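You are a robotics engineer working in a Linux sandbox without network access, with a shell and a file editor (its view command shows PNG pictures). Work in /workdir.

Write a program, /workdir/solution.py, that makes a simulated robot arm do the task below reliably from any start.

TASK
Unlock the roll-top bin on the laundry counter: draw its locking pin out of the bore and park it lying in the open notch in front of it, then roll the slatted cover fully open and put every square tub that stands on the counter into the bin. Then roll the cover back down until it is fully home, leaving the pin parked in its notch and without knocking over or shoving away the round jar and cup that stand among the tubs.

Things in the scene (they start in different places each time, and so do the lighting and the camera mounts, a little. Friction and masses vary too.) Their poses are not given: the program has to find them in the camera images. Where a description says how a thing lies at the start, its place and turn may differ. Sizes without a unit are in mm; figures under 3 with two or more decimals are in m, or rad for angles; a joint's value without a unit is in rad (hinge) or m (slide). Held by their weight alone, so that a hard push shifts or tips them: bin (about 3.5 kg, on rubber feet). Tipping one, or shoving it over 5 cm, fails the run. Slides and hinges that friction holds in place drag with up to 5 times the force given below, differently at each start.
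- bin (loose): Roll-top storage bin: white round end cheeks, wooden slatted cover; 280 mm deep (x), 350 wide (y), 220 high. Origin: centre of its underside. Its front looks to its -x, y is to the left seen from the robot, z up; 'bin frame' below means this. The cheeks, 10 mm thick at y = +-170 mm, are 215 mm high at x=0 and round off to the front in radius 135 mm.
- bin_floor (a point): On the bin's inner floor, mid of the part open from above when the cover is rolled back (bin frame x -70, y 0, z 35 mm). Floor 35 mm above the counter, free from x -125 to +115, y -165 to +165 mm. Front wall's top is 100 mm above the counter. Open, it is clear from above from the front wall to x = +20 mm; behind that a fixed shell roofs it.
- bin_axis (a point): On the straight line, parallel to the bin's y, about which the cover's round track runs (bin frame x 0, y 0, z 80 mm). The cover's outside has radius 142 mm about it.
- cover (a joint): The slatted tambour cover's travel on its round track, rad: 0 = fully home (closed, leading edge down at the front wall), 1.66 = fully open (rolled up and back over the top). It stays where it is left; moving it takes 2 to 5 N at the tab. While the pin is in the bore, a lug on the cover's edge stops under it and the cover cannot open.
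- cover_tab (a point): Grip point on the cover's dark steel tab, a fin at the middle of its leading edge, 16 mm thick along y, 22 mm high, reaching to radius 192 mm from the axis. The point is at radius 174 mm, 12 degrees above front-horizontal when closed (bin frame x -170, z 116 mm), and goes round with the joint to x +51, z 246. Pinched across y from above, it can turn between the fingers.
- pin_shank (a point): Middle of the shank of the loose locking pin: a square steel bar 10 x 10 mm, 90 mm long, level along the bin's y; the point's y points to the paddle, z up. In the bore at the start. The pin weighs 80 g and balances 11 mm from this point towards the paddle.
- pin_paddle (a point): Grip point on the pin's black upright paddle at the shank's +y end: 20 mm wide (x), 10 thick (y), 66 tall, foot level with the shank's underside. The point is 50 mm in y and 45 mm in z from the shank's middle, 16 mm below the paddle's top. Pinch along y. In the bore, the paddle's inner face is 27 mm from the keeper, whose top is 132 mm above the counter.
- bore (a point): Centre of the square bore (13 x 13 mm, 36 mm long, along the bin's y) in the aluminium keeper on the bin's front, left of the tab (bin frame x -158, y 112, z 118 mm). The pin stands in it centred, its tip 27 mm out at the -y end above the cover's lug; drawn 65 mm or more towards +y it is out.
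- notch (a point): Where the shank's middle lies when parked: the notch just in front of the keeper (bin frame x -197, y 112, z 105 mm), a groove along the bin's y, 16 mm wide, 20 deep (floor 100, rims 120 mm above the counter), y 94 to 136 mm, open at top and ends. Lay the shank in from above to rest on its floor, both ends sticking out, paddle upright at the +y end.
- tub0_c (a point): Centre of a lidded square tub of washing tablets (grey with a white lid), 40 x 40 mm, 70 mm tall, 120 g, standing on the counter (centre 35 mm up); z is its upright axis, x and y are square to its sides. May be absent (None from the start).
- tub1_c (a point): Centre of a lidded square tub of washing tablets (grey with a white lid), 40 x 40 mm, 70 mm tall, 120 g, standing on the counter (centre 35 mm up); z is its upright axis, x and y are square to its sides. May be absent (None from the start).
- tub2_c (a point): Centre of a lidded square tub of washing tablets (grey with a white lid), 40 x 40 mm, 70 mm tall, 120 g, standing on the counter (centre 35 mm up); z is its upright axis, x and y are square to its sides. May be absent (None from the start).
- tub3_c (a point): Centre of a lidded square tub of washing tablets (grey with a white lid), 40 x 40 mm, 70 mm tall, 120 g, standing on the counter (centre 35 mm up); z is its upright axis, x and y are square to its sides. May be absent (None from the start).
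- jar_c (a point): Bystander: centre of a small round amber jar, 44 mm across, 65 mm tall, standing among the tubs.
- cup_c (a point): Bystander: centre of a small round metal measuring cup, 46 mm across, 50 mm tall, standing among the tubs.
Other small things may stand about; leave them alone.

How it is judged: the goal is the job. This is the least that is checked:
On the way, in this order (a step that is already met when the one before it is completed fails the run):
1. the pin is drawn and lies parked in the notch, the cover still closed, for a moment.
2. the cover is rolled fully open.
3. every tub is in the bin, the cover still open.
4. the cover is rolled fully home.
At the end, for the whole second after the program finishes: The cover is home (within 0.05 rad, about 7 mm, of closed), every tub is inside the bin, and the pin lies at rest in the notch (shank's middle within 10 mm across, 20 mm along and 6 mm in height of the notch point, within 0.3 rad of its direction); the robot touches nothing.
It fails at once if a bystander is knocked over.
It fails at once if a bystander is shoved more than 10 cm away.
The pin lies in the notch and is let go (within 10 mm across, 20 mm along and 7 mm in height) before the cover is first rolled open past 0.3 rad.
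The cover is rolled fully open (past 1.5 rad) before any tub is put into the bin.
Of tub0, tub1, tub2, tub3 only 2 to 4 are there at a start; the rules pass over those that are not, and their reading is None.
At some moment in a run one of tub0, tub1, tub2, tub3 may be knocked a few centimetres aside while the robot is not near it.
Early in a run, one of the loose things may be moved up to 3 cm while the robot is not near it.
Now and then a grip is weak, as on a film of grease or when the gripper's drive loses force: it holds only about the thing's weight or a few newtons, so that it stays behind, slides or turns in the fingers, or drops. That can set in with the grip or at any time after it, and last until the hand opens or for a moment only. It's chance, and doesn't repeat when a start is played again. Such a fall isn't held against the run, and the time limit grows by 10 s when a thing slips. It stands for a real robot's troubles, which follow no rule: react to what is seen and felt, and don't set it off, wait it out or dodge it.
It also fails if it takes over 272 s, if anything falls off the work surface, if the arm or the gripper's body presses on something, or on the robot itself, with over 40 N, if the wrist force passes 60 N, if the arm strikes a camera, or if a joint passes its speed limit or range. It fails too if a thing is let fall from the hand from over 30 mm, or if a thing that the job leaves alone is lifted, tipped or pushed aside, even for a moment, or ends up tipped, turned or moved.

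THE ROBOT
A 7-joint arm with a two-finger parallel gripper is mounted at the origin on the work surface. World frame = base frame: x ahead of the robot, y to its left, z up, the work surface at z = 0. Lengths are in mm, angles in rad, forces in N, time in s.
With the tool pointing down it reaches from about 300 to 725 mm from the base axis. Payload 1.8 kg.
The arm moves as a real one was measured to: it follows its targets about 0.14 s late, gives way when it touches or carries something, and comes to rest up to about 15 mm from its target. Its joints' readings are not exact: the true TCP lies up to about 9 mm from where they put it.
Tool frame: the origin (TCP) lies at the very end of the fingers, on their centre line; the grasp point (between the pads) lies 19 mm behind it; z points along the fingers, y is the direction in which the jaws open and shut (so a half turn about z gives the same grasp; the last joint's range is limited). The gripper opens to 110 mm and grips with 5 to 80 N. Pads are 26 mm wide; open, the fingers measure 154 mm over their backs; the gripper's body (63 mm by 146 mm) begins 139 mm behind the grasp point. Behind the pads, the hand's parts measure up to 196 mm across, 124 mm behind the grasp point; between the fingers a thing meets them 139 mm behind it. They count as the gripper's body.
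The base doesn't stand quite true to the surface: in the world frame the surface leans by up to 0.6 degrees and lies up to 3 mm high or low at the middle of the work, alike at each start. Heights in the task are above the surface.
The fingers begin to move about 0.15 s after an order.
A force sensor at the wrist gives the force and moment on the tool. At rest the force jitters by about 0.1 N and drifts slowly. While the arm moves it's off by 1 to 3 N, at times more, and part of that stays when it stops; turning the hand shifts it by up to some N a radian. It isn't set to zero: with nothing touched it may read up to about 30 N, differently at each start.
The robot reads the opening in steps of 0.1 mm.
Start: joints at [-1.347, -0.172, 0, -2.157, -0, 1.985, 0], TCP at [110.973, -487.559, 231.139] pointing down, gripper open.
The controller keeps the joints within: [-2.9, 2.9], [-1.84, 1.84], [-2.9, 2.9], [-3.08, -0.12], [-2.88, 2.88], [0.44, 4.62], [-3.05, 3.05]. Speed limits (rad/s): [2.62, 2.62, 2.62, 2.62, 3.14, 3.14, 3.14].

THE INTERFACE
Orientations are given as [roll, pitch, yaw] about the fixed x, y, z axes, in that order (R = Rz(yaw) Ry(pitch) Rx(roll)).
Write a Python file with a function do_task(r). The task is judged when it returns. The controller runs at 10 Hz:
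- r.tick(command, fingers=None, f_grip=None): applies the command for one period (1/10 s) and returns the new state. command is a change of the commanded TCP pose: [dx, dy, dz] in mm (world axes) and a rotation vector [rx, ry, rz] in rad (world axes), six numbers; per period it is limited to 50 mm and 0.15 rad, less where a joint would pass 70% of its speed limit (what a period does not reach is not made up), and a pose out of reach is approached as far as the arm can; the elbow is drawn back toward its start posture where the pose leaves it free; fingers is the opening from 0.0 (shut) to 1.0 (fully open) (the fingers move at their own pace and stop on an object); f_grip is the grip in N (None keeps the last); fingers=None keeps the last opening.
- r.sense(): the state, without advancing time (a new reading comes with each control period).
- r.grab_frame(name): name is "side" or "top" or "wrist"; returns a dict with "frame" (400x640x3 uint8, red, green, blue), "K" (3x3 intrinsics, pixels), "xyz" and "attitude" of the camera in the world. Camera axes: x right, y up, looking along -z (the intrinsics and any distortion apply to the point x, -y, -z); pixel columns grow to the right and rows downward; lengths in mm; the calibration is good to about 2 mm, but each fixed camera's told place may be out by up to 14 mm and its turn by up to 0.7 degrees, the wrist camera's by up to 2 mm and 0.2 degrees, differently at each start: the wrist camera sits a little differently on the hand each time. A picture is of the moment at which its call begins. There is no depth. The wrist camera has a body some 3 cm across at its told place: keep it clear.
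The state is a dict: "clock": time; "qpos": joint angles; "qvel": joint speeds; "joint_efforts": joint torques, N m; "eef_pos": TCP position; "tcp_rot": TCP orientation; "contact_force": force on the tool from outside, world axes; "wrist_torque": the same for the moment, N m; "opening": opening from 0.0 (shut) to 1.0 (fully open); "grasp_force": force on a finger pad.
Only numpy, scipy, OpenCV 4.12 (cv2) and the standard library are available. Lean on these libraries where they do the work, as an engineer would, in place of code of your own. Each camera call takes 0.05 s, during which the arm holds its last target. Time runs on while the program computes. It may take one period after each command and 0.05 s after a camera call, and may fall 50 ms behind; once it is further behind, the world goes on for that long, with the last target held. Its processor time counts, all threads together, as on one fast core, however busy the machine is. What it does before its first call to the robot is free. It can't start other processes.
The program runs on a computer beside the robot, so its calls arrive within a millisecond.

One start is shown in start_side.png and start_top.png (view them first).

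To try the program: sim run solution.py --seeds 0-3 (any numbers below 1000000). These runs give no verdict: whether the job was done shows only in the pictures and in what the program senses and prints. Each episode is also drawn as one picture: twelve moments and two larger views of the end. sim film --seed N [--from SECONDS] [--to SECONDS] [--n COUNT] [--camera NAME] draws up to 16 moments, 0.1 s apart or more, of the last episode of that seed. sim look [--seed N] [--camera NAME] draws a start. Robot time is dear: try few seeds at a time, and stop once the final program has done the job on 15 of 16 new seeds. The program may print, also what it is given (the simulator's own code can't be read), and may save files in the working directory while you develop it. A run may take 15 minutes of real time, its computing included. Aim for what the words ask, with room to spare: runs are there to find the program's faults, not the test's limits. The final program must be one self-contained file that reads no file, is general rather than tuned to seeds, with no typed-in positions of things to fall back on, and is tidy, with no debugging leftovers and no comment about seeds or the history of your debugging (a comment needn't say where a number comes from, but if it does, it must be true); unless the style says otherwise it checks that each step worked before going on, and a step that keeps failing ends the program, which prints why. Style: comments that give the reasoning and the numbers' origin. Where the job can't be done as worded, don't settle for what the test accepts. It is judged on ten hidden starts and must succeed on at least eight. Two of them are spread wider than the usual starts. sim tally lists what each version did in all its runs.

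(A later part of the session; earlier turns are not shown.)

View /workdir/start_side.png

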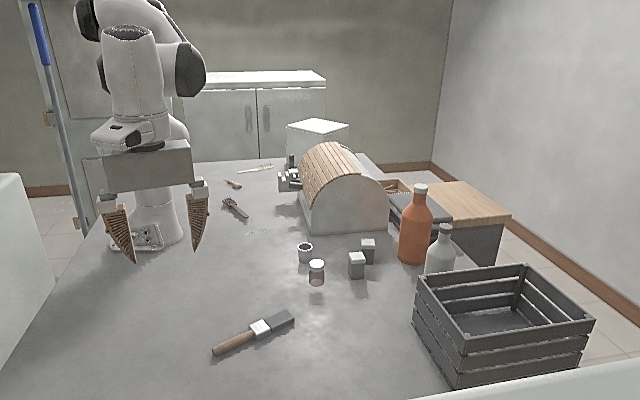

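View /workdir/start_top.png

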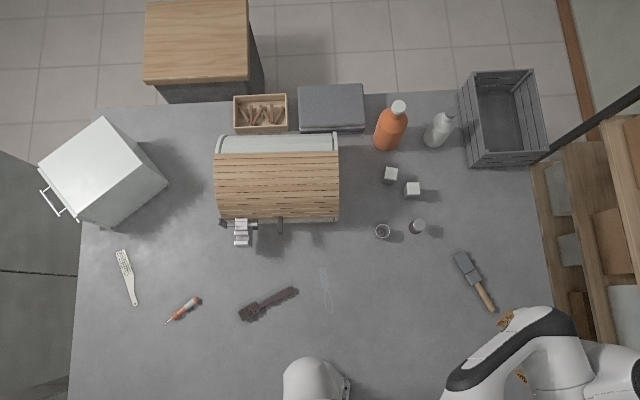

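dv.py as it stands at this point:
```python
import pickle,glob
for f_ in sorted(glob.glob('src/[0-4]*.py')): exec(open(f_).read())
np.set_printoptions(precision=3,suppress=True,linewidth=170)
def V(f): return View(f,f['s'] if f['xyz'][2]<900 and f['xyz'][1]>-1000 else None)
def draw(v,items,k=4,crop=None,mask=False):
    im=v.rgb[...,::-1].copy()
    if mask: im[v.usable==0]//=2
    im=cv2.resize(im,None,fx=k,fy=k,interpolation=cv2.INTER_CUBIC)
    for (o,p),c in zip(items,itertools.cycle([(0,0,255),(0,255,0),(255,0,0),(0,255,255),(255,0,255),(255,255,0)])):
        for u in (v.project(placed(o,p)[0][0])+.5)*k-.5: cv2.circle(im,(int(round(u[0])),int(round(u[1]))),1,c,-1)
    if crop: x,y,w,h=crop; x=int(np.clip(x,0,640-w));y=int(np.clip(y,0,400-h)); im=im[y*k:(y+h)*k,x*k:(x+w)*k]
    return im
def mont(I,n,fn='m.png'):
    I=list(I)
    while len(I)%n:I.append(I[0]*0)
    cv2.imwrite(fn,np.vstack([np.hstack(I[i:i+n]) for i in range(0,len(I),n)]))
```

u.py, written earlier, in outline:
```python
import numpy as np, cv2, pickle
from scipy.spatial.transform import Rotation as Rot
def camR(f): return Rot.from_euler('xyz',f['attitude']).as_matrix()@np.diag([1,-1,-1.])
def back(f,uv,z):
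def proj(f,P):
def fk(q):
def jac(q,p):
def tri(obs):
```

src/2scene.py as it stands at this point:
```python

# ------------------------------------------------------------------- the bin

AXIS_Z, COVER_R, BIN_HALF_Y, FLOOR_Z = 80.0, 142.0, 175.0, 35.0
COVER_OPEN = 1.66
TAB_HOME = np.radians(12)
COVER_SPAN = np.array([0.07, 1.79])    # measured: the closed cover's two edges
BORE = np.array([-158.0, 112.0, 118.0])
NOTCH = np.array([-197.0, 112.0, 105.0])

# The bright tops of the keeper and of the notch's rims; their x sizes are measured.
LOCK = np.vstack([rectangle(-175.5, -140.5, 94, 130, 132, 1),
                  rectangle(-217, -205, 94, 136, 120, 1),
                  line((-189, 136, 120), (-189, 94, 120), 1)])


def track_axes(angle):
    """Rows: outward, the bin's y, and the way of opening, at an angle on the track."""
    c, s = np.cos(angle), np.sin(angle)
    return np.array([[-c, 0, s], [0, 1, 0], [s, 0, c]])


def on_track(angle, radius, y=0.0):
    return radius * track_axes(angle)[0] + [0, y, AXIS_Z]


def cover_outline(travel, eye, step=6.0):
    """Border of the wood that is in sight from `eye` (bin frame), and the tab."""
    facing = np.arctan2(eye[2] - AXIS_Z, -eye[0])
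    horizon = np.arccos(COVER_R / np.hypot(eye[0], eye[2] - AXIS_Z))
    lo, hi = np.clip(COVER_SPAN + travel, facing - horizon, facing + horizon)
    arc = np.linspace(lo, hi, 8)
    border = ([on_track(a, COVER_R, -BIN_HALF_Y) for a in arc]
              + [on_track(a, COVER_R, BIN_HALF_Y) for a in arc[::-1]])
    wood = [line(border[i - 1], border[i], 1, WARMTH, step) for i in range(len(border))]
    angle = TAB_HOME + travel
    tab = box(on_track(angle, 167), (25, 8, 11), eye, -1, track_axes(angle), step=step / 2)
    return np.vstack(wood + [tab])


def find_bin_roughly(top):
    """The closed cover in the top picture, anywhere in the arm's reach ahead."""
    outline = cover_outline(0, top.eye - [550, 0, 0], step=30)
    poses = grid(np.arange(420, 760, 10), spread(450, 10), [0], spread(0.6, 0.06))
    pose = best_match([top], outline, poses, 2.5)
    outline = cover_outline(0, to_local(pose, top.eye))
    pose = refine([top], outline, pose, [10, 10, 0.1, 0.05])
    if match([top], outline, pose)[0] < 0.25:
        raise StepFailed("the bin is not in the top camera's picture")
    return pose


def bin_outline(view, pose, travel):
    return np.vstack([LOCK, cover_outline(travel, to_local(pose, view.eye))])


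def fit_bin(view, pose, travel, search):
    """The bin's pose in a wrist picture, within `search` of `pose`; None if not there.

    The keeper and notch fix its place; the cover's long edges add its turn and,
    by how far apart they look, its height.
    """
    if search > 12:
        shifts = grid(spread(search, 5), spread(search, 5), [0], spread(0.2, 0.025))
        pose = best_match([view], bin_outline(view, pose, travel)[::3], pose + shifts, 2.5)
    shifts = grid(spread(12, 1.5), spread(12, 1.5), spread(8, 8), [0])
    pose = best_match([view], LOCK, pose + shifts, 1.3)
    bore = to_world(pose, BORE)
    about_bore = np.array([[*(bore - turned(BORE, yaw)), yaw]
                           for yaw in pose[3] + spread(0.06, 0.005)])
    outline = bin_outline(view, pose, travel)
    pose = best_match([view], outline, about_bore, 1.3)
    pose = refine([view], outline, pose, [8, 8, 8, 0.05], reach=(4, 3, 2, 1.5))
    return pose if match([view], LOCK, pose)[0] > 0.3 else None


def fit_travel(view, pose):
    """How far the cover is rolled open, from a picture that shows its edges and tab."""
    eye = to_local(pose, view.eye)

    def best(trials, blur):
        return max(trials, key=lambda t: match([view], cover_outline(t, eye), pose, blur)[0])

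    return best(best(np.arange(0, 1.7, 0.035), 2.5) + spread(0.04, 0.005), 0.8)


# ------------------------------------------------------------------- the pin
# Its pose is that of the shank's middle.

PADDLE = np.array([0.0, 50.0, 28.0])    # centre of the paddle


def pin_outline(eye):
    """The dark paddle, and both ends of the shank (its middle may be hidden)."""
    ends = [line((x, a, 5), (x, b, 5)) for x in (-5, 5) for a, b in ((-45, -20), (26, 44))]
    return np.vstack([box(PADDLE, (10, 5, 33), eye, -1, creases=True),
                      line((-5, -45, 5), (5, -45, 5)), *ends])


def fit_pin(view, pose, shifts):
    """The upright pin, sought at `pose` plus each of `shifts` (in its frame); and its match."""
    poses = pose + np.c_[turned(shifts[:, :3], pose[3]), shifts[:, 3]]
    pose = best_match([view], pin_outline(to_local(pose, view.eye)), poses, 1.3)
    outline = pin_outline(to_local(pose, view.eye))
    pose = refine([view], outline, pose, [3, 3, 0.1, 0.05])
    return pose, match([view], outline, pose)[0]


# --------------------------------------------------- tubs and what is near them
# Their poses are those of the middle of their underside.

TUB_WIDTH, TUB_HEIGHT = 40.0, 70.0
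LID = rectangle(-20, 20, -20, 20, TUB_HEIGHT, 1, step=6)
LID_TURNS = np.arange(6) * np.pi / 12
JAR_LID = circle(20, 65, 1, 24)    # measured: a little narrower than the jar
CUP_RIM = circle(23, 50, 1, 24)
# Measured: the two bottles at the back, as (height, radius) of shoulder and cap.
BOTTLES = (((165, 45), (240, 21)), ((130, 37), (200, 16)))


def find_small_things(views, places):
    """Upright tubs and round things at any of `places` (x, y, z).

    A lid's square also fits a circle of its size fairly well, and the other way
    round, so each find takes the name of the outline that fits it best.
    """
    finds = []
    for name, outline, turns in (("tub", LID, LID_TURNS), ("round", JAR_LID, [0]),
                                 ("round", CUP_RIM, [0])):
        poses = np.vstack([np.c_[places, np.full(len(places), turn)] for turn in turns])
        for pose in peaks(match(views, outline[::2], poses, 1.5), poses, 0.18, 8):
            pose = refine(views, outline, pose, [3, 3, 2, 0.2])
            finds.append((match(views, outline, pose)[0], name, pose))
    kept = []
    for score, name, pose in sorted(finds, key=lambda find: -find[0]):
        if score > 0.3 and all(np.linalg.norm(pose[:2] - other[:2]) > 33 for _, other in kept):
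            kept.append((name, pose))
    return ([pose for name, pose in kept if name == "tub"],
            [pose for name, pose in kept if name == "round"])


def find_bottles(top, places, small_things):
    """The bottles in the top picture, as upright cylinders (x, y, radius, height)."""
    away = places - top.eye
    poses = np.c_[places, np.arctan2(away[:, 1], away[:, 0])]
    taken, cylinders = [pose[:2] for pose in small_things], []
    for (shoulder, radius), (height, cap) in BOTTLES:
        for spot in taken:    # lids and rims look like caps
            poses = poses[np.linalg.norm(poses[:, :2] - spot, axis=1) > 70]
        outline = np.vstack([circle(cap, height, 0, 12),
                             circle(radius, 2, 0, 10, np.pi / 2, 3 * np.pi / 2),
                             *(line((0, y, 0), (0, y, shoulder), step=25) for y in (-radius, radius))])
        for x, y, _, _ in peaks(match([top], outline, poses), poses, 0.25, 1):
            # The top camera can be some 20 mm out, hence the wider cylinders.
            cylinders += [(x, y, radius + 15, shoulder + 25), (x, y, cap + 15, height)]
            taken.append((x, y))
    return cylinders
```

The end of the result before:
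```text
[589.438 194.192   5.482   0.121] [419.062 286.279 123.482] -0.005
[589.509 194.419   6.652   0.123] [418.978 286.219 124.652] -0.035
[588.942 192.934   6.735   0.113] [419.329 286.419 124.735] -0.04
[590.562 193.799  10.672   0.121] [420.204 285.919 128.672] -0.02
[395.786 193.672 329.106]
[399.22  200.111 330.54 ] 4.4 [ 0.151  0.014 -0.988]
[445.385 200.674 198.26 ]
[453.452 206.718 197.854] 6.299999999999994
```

```bash
cd /workdir; time sim run dev.py --seeds 1
```

```text
seed 1: ran (57.06 s, 1.21 s of it while the program computed)
  peaks (forces smoothed over 0.04 s; joint_speed as a share of its limit): {'wrist_N': 17.86, 'joint_speed': 0.34}
  printed:
       5.3 s  bin at [588.649 194.773   2.18    0.124], cover at 0.015 rad
       7.0 s  pin at [-158.1  112.2  116.5] 0.012, match 0.52 0.10
      12.9 s    True [-157.842  186.918  117.04 ] [ 0.449  0.262 -0.776] 7.852307692307692
      14.9 s    True [-198.176  111.311  135.085] [ 0.466 -0.045 -0.186] 7.852307692307692
      18.5 s    False [-196.988  108.966  103.46 ] [-0.639 -0.149  4.167] 7.852307692307692
      21.3 s  pin at [-196.4  109.5  105. ] 0.004, match 0.13 0.58
      21.3 s  pin parked
      23.0 s  bin at [587.509 192.809   6.005   0.107], cover at 0.015 rad
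    0 0.014 0.015 r 175.4 y -1.3 drag -3.6 4.4 -1.4 gap 13.6 60
    1 0.014 0.023 r 175.4 y -1.3 drag -0.5 1.6 -1.5 gap 13.6 60
    2 0.014 0.039 r 175.4 y -1.3 drag 1.0 -0.2 -1.2 gap 13.6 60
    3 0.014 0.063 r 175.4 y -1.4 drag 3.1 -1.6 -0.6 gap 13.6 60
    4 0.016 0.095 r 175.4 y -1.4 drag 8.0 -4.4 1.5 gap 13.6 60
    5 0.025 0.116 r 175.3 y -1.4 drag 8.3 -4.2 1.0 gap 13.6 60
    6 0.042 0.125 r 175.4 y -1.4 drag 9.2 -3.9 0.8 gap 13.6 60
    7 0.059 0.142 r 175.4 y -1.4 drag 9.0 -2.4 1.1 gap 13.6 60
    8 0.074 0.159 r 175.4 y -1.4 drag 9.2 -2.3 0.6 gap 13.6 60
    9 0.088 0.174 r 175.5 y -1.4 drag 10.0 -2.6 -0.2 gap 13.6 60
    10 0.105 0.188 r 175.6 y -1.5 drag 10.3 -3.3 0.7 gap 13.6 60
    11 0.122 0.205 r 175.6 y -1.5 drag 10.5 -3.7 1.3 gap 13.6 60
    12 0.141 0.222 r 175.7 y -1.5 drag 11.1 -3.3 0.2 gap 13.6 60
    13 0.158 0.241 r 175.8 y -1.5 drag 11.5 -3.7 0.3 gap 13.6 60
    14 0.174 0.258 r 175.8 y -1.6 drag 11.8 -3.0 0.5 gap 13.6 60
    15 0.190 0.274 r 175.9 y -1.6 drag 11.8 -2.2 -0.0 gap 13.6 60
    16 0.208 0.290 r 175.9 y -1.6 drag 11.9 -1.5 -0.1 gap 13.6 60
    17 0.230 0.308 r 176.1 y -1.7 drag 11.6 -1.8 0.7 gap 13.6 60
    18 0.256 0.330 r 176.2 y -1.7 drag 12.0 -2.5 0.2 gap 13.6 60
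    19 0.282 0.356 r 176.4 y -1.8 drag 11.9 -1.3 0.8 gap 13.6 60
    20 0.307 0.382 r 176.5 y -1.8 drag 12.4 -3.0 0.7 gap 13.6 60
    21 0.333 0.407 r 176.6 y -1.8 drag 12.2 -1.3 0.4 gap 13.6 60
    22 0.361 0.433 r 176.8 y -1.9 drag 12.9 -1.8 0.8 gap 13.6 60
    23 0.392 0.461 r 177.0 y -2.0 drag 12.1 -2.1 0.3 gap 13.6 60
    24 0.426 0.492 r 177.2 y -2.0 drag 11.8 -3.1 0.7 gap 13.6 60
    25 0.464 0.526 r 177.5 y -2.1 drag 11.8 -3.9 0.8 gap 13.6 60
    26 0.501 0.561 r 177.7 y -2.2 drag 11.7 -3.9 0.4 gap 13.6 60
    27 0.533 0.596 r 177.9 y -2.2 drag 11.3 -2.3 0.4 gap 13.6 60
    28 0.563 0.631 r 178.1 y -2.3 drag 11.4 -2.8 0.1 gap 13.6 60
    29 0.595 0.663 r 178.2 y -2.3 drag 11.7 -2.6 0.0 gap 13.7 60
    30 0.630 0.695 r 178.4 y -2.4 drag 11.4 -1.0 0.1 gap 13.7 60
    31 0.668 0.730 r 178.7 y -2.4 drag 11.6 -1.9 -0.1 gap 13.7 60
    32 0.704 0.765 r 178.9 y -2.5 drag 11.5 -1.7 0.2 gap 13.7 60
    33 0.738 0.800 r 179.1 y -2.6 drag 10.9 -2.6 -0.7 gap 13.7 60
    34 0.772 0.835 r 179.3 y -2.6 drag 11.2 -2.2 -0.5 gap 13.7 60
    35 0.807 0.870 r 179.5 y -2.7 drag 11.8 -1.7 -0.4 gap 13.7 60
    36 0.844 0.905 r 179.7 y -2.7 drag 11.0 -0.8 0.1 gap 13.7 60
    37 0.880 0.940 r 179.9 y -2.8 drag 12.5 -1.9 -0.7 gap 13.7 60
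    38 0.916 0.975 r 180.2 y -2.8 drag 12.2 -1.5 -1.1 gap 13.7 60
    39 0.951 1.010 r 180.4 y -2.8 drag 11.2 -2.6 -1.3 gap 13.7 60
    40 0.986 1.045 r 180.5 y -2.9 drag 11.5 -1.7 0.1 gap 13.7 60
    41 1.022 1.080 r 180.7 y -2.9 drag 11.7 -2.2 -0.5 gap 13.7 60
    42 1.057 1.115 r 180.9 y -3.0 drag 10.8 -1.6 -0.2 gap 13.7 60
    43 1.093 1.150 r 181.1 y -3.0 drag 11.0 -1.4 -0.7 gap 13.7 60
    44 1.128 1.185 r 181.3 y -3.0 drag 11.8 -1.4 -0.8 gap 13.7 60
    45 1.164 1.220 r 181.5 y -3.1 drag 11.0 -2.2 -0.5 gap 13.7 60
    46 1.199 1.255 r 181.7 y -3.1 drag 11.1 -2.5 -1.0 gap 13.7 60
    47 1.235 1.290 r 181.8 y -3.1 drag 10.9 -2.2 -0.9 gap 13.7 60
    48 1.271 1.325 r 182.0 y -3.1 drag 11.2 -1.9 -0.5 gap 13.7 60
    49 1.306 1.360 r 182.2 y -3.2 drag 11.1 -2.6 -0.1 gap 13.7 60
    50 1.341 1.395 r 182.4 y -3.2 drag 11.0 -2.8 -0.9 gap 13.7 60
    51 1.376 1.430 r 182.5 y -3.2 drag 10.6 -2.9 -0.9 gap 13.7 60
    52 1.412 1.465 r 182.7 y -3.2 drag 11.7 -2.5 -0.8 gap 13.7 60
    53 1.447 1.500 r 182.8 y -3.2 drag 11.1 -2.6 -0.1 gap 13.7 60
    54 1.481 1.532 r 183.0 y -3.2 drag 10.8 -3.3 0.3 gap 13.7 60
    55 1.515 1.559 r 183.1 y -3.2 drag 10.2 -3.2 -0.5 gap 13.7 60
    56 1.547 1.581 r 183.2 y -3.2 drag 9.7 -3.4 -1.0 gap 13.7 60
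    57 1.575 1.597 r 183.3 y -3.2 drag 10.7 -2.1 -0.6 gap 13.7 60
    58 1.597 1.610 r 183.4 y -3.2 drag 9.7 -2.4 -0.4 gap 13.7 60
    59 1.612 1.622 r 183.4 y -3.2 drag 9.9 -2.7 -0.0 gap 13.7 60
    60 1.623 1.634 r 183.5 y -3.2 drag 9.9 -2.6 -0.3 gap 13.7 60
    61 1.632 1.646 r 183.5 y -3.2 drag 10.2 -2.9 -0.1 gap 13.7 60
    62 1.642 1.658 r 183.5 y -3.2 drag 9.9 -2.1 -0.8 gap 13.7 60
    63 1.653 1.670 r 183.5 y -3.2 drag 9.8 -3.2 -0.2 gap 13.7 60
    64 1.664 1.682 r 183.6 y -3.2 drag 9.2 -2.5 -0.1 gap 13.7 60
    65 1.668 1.694 r 183.6 y -3.2 drag 12.6 -2.1 0.1 gap 13.7 60
    66 1.668 1.706 r 183.6 y -3.2 drag 14.1 -1.7 -0.3 gap 13.7 60
    67 1.668 1.718 r 183.6 y -3.2 drag 15.9 -1.8 -0.4 gap 13.7 60
    68 1.669 1.730 r 183.6 y -3.2 drag 17.7 -0.8 -0.6 gap 13.7 60
      39.0 s  bin at [587.364 193.479   3.261   0.105], cover at 1.600 rad
    0 1.599 1.600 r 176.2 y -2.8 drag -3.1 2.2 -1.8 gap 13.5 60
    1 1.599 1.592 r 176.3 y -2.7 drag -1.3 -0.0 -1.6 gap 13.5 60
    2 1.599 1.576 r 176.3 y -2.8 drag 0.4 -0.7 -1.2 gap 13.5 60
    3 1.598 1.552 r 176.2 y -2.8 drag 1.6 -0.9 -1.3 gap 13.5 60
    4 1.597 1.520 r 176.2 y -2.8 drag 4.8 -1.5 -1.3 gap 13.5 60
    5 1.594 1.497 r 176.1 y -2.8 drag 7.1 -0.9 -1.7 gap 13.5 60
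    6 1.581 1.494 r 176.2 y -2.8 drag 8.1 -2.6 -1.4 gap 13.5 60
    7 1.569 1.481 r 176.2 y -2.8 drag 10.4 -3.8 -1.5 gap 13.5 60
    8 1.557 1.469 r 176.2 y -2.8 drag 10.5 -2.9 -1.2 gap 13.5 60
    9 1.540 1.457 r 176.3 y -2.8 drag 10.8 -3.4 -2.1 gap 13.5 60
    10 1.524 1.440 r 176.3 y -2.9 drag 11.6 -3.5 -2.0 gap 13.5 60
    11 1.507 1.424 r 176.4 y -2.9 drag 11.4 -4.0 -1.6 gap 13.5 60
    12 1.489 1.407 r 176.4 y -2.9 drag 12.4 -3.7 -1.9 gap 13.5 60
    13 1.471 1.389 r 176.5 y -2.9 drag 12.9 -4.0 -1.9 gap 13.5 60
    14 1.453 1.371 r 176.6 y -2.9 drag 13.5 -3.8 -2.0 gap 13.5 60
    15 1.433 1.353 r 176.6 y -2.9 drag 13.1 -4.9 -1.5 gap 13.5 60
    16 1.410 1.333 r 176.7 y -2.9 drag 13.3 -4.4 -1.9 gap 13.5 60
    17 1.385 1.310 r 176.8 y -3.0 drag 13.9 -4.1 -2.9 gap 13.5 60
    18 1.358 1.285 r 176.9 y -3.0 drag 13.3 -4.6 -1.8 gap 13.5 60
    19 1.330 1.258 r 177.0 y -3.0 drag 13.1 -3.6 -1.8 gap 13.5 60
    20 1.300 1.230 r 177.1 y -3.0 drag 13.1 -2.4 -1.5 gap 13.5 60
    21 1.269 1.200 r 177.2 y -3.0 drag 12.8 -3.4 -1.2 gap 13.5 60
    22 1.236 1.169 r 177.3 y -3.1 drag 12.9 -3.2 -1.4 gap 13.5 60
    23 1.204 1.136 r 177.4 y -3.1 drag 12.3 -3.2 -1.4 gap 13.5 60
    24 1.170 1.104 r 177.5 y -3.1 drag 12.8 -3.4 -2.1 gap 13.4 60
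    25 1.136 1.070 r 177.6 y -3.1 drag 12.4 -4.1 -1.7 gap 13.4 60
    26 1.101 1.036 r 177.7 y -3.1 drag 12.0 -3.2 -1.8 gap 13.4 60
    27 1.066 1.001 r 177.8 y -3.1 drag 11.8 -3.4 -1.4 gap 13.4 60
    28 1.029 0.966 r 177.9 y -3.1 drag 12.3 -3.8 -1.3 gap 13.4 60
    29 0.993 0.931 r 178.0 y -3.1 drag 11.9 -3.3 -0.7 gap 13.4 60
    30 0.956 0.896 r 178.1 y -3.1 drag 11.8 -2.9 -1.1 gap 13.4 60
    31 0.919 0.861 r 178.2 y -3.1 drag 11.1 -2.9 -1.0 gap 13.4 60
    32 0.882 0.826 r 178.4 y -3.1 drag 10.9 -4.0 -0.5 gap 13.4 60
    33 0.846 0.791 r 178.5 y -3.1 drag 10.5 -2.4 -0.2 gap 13.4 60
    34 0.809 0.756 r 178.6 y -3.1 drag 10.3 -2.2 -0.6 gap 13.4 60
    35 0.772 0.721 r 178.7 y -3.1 drag 9.7 -3.2 -0.1 gap 13.3 60
    36 0.734 0.686 r 178.9 y -3.1 drag 9.8 -2.9 -1.5 gap 13.3 60
    37 0.696 0.651 r 179.0 y -3.1 drag 9.7 -3.1 0.5 gap 13.3 60
    38 0.658 0.616 r 179.2 y -3.0 drag 9.0 -1.6 1.2 gap 13.3 60
    39 0.620 0.581 r 179.3 y -3.0 drag 9.0 -2.9 0.6 gap 13.2 60
    40 0.582 0.546 r 179.5 y -3.0 drag 8.5 -3.3 0.2 gap 13.2 60
    41 0.546 0.511 r 179.7 y -2.9 drag 9.3 -1.9 0.4 gap 13.2 60
    42 0.512 0.476 r 179.9 y -2.9 drag 8.8 -1.9 0.0 gap 13.2 60
    43 0.477 0.441 r 180.1 y -2.9 drag 9.3 -2.5 -0.0 gap 13.2 60
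    44 0.444 0.406 r 180.2 y -2.8 drag 8.7 -4.0 0.3 gap 13.2 60
    45 0.410 0.371 r 180.4 y -2.8 drag 8.2 -2.2 0.0 gap 13.0 60
    46 0.374 0.336 r 180.6 y -2.7 drag 8.3 -1.7 0.9 gap 13.0 60
    47 0.339 0.301 r 180.9 y -2.7 drag 8.0 -2.6 0.4 gap 13.0 60
    48 0.305 0.266 r 181.1 y -2.6 drag 7.7 -2.8 0.1 gap 13.0 60
    49 0.271 0.231 r 181.3 y -2.6 drag 8.2 -2.6 -1.0 gap 13.0 60
    50 0.237 0.196 r 181.5 y -2.5 drag 6.7 -2.4 0.0 gap 13.0 60
    51 0.204 0.161 r 181.7 y -2.5 drag 7.2 -1.8 0.6 gap 13.0 60
    52 0.175 0.130 r 181.9 y -2.4 drag 6.3 -3.3 1.0 gap 13.0 60
    53 0.149 0.104 r 182.1 y -2.4 drag 6.8 -2.7 0.6 gap 13.0 60
    54 0.123 0.082 r 182.3 y -2.3 drag 7.0 -3.2 0.6 gap 13.0 60
    55 0.096 0.063 r 182.5 y -2.3 drag 6.2 -1.9 1.3 gap 13.0 60
    56 0.070 0.049 r 182.8 y -2.3 drag 6.2 -2.9 1.3 gap 13.0 60
    57 0.049 0.037 r 182.9 y -2.2 drag 6.5 -2.1 1.2 gap 13.0 60
    58 0.034 0.025 r 183.1 y -2.2 drag 6.2 -1.4 1.0 gap 13.0 60
    59 0.023 0.013 r 183.2 y -2.2 drag 6.7 -1.8 0.7 gap 13.0 60
    60 0.015 0.001 r 183.2 y -2.2 drag 6.5 -1.8 0.6 gap 13.0 60
    61 0.006 -0.011 r 183.3 y -2.1 drag 6.4 -1.9 1.1 gap 13.0 60
    62 -0.005 -0.023 r 183.3 y -2.1 drag 6.2 -1.3 1.1 gap 13.0 60
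    63 -0.018 -0.035 r 183.4 y -2.1 drag 6.1 -1.1 0.9 gap 13.0 60
    64 -0.032 -0.047 r 183.6 y -2.1 drag 6.4 -1.0 1.3 gap 13.0 60
    65 -0.046 -0.059 r 183.7 y -2.0 drag 5.8 -0.5 0.4 gap 13.0 60
    66 -0.059 -0.071 r 183.8 y -2.0 drag 6.4 -0.7 0.2 gap 13.0 60
    67 -0.070 -0.083 r 183.9 y -2.0 drag 16.3 5.1 -0.5 gap 13.0 60
      55.7 s  bin at [588.196 194.519   8.751   0.105], cover at 0.000 rad
    d/r_260652.pk
seed 1 drawn, picture: /workdir/pics/film_3_1.png
1 run

real	1m17.172s
user	0m0.032s
sys	0m0.008s
```

```bash
cd /workdir; cat > t5.py <<'E'
from dv import *
F,L=pickle.load(open('d/r_260652.pk','rb'))
I=[]
for f in F[1:]:
    v=V(f);r=fit_bin(v,f['bin'],f['travel'],60);t=fit_travel(v,r);print(r,to_world(r,BORE),t)
    I.append(draw(v,[(bin_outline(v,r,t),r)],3,(150,0,490,300)))
mont([I[0],I[3],I[4]],1)
from u import plot
E_=np.array([l[2]['eef_pos'] for l in L]);G=np.array([l[0] for l in L]);e=E_[2:]-(.4*G[:-2]+.6*G[1:-1])
Fz=np.array([l[2]['contact_force'] for l in L]);Fz-=Fz[0]
plot([([e[:,k]],8) for k in range(3)]+[(Fz.T,15),([G[:,2]-200],200)],'m2.png')
E
python3 t5.py
```

View /workdir/m.png

View /workdir/m2.png

```text
[588.649 194.773   2.18    0.124] [418.046 286.438 120.18 ] 0.015
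[589.274 192.86    9.638   0.111] [419.805 286.606 127.638] -0.04
[588.985 192.872   8.491   0.111] [419.518 286.62  126.491] -0.04
[587.509 192.809   6.005   0.107] [418.492 287.368 124.005] 0.015
[587.364 193.479   3.261   0.105] [418.488 288.29  121.261] 1.6
[588.196 194.519   8.751   0.105] [419.37  289.419 126.751] 0.0
```

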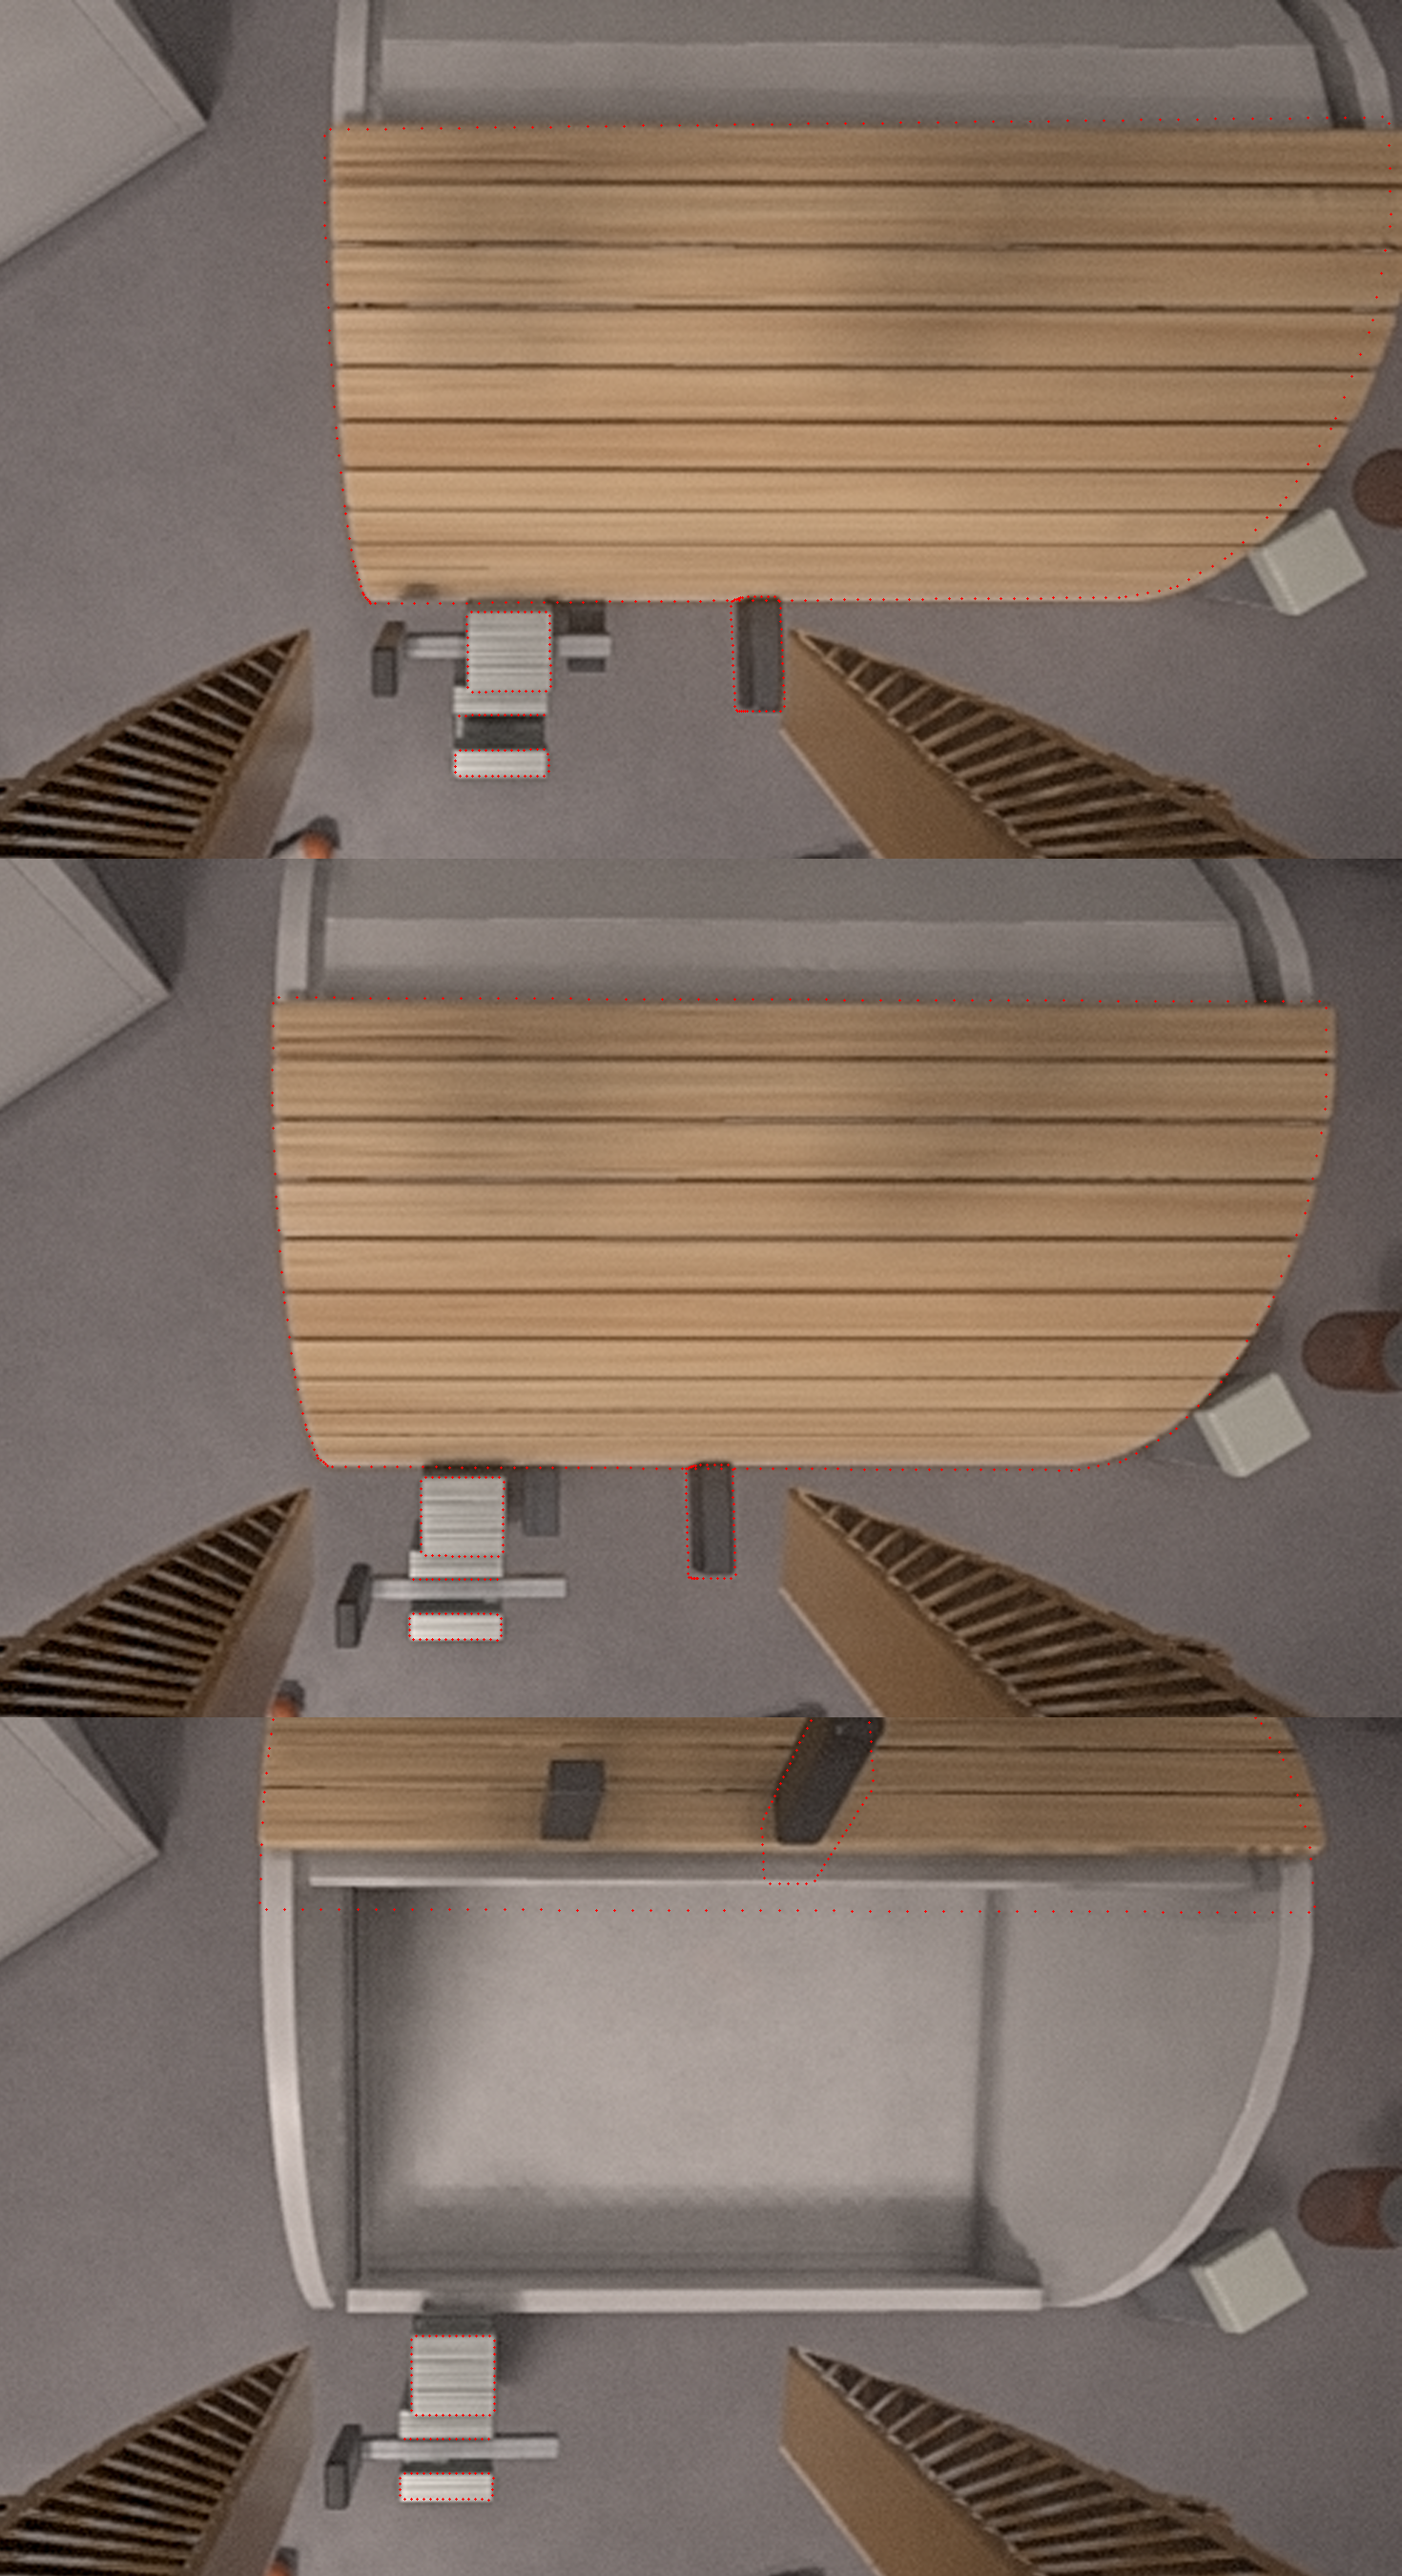

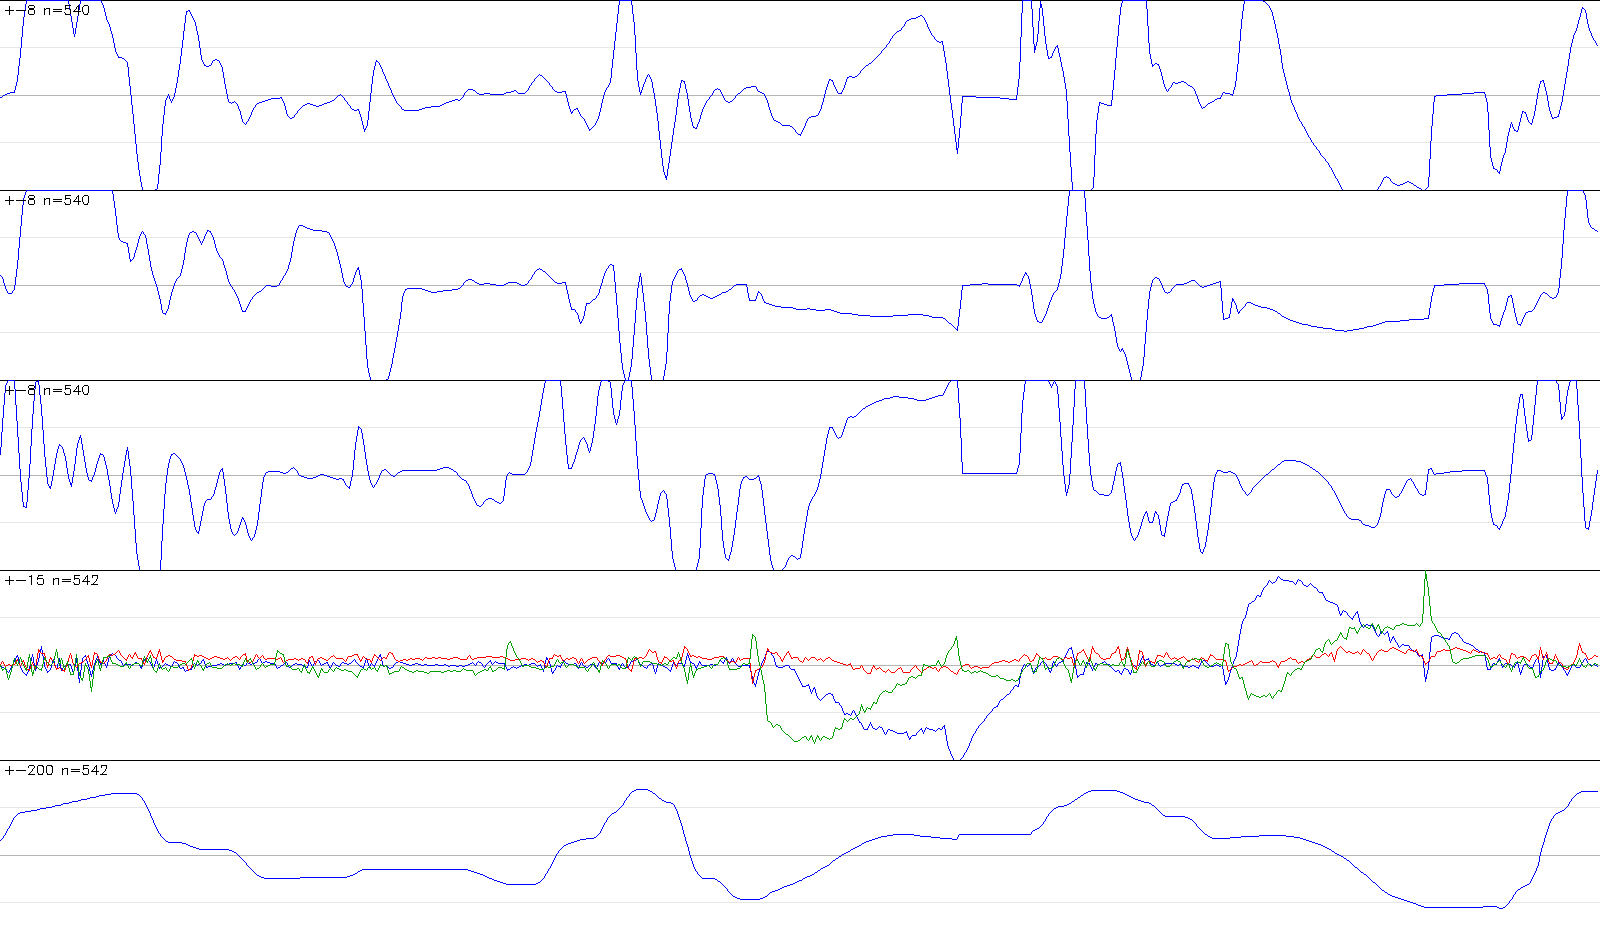

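```bash
cd /workdir; python3 - <<'E'
s=open('src/2scene.py').read()
a=s.index('    bore = to_world(pose, BORE)');b=s.index('    pose = refine([view], outline, pose, [8')
s=s[:a]+'''    # Turn and distance are then sought with the keeper kept on its line of sight.
    bore = to_world(pose, BORE)
    sight = (bore - view.eye) / (bore - view.eye)[2]
    poses = np.array([[*(bore + rise * sight - turned(BORE, pose[3] + turn)), pose[3] + turn]
                      for rise, turn in grid(spread(16, 2), spread(0.06, 0.005))])
    outline = bin_outline(view, pose, travel)
    pose = best_match([view], outline, poses, 1.3)
'''+s[b:]
s=s.replace('''    wood = [line(''','''    if lo > facing:    # the leading edge shows its face, which is 7 mm thick
        border[0], border[-1] = (on_track(lo, COVER_R - 7, y) for y in (-BIN_HALF_Y, BIN_HALF_Y))
    wood = [line(''').replace("[0.07, 1.79]","[0.14, 1.79]")
s=s.replace('''    return np.vstack([LOCK, cover_outline(travel, to_local(pose, view.eye))])''','''    parts = [LOCK, cover_outline(travel, to_local(pose, view.eye))]
    return np.vstack(parts + [FRONT_WALL] * int(travel > 0.8))''')
s=s.replace('''

def track_axes''','''FRONT_WALL = rectangle(-135, -125, -165, 165, 100, 1, step=8)    # its top; 10 thick, measured


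def track_axes''')
open('src/2scene.py','w').write(s)
E
cat > t5.py <<'E'
from dv import *
F,L=pickle.load(open('d/r_260652.pk','rb'))
I=[]
for f in F[1:]:
    v=V(f);r=fit_bin(v,f['bin'],f['travel'],60);t=fit_travel(v,r);print(r,to_world(r,BORE),t)
    I.append(draw(v,[(bin_outline(v,r,t),r)],3,(150,0,490,280)))
mont([I[0],I[4]],1)
from u import plot
E_=np.array([l[2]['eef_pos'] for l in L]);G=np.array([l[0] for l in L]);e=E_[1:-1]-(.4*G[:-2]+.6*G[1:-1])
plot([([e[:,k]],8) for k in range(3)]+[([G[:,2]-200],200)],'m2.png')
E
python3 t5.py
```

View /workdir/m.png

View /workdir/m2.png

```text
[588.415 192.546   8.686   0.108] [419.273 286.88  126.686] 0.0
[588.706 192.315   8.434   0.109] [419.479 286.499 126.434] -0.04
[588.242 192.341   4.738   0.109] [418.953 286.411 122.738] -0.04
[587.485 192.737   6.217   0.106] [418.512 287.374 124.217] 0.015
[589.446 193.913   9.998   0.108] [420.303 288.245 127.998] 1.5350000000000001
[588.163 194.347   9.276   0.104] [419.398 289.354 127.276] 0.0
```

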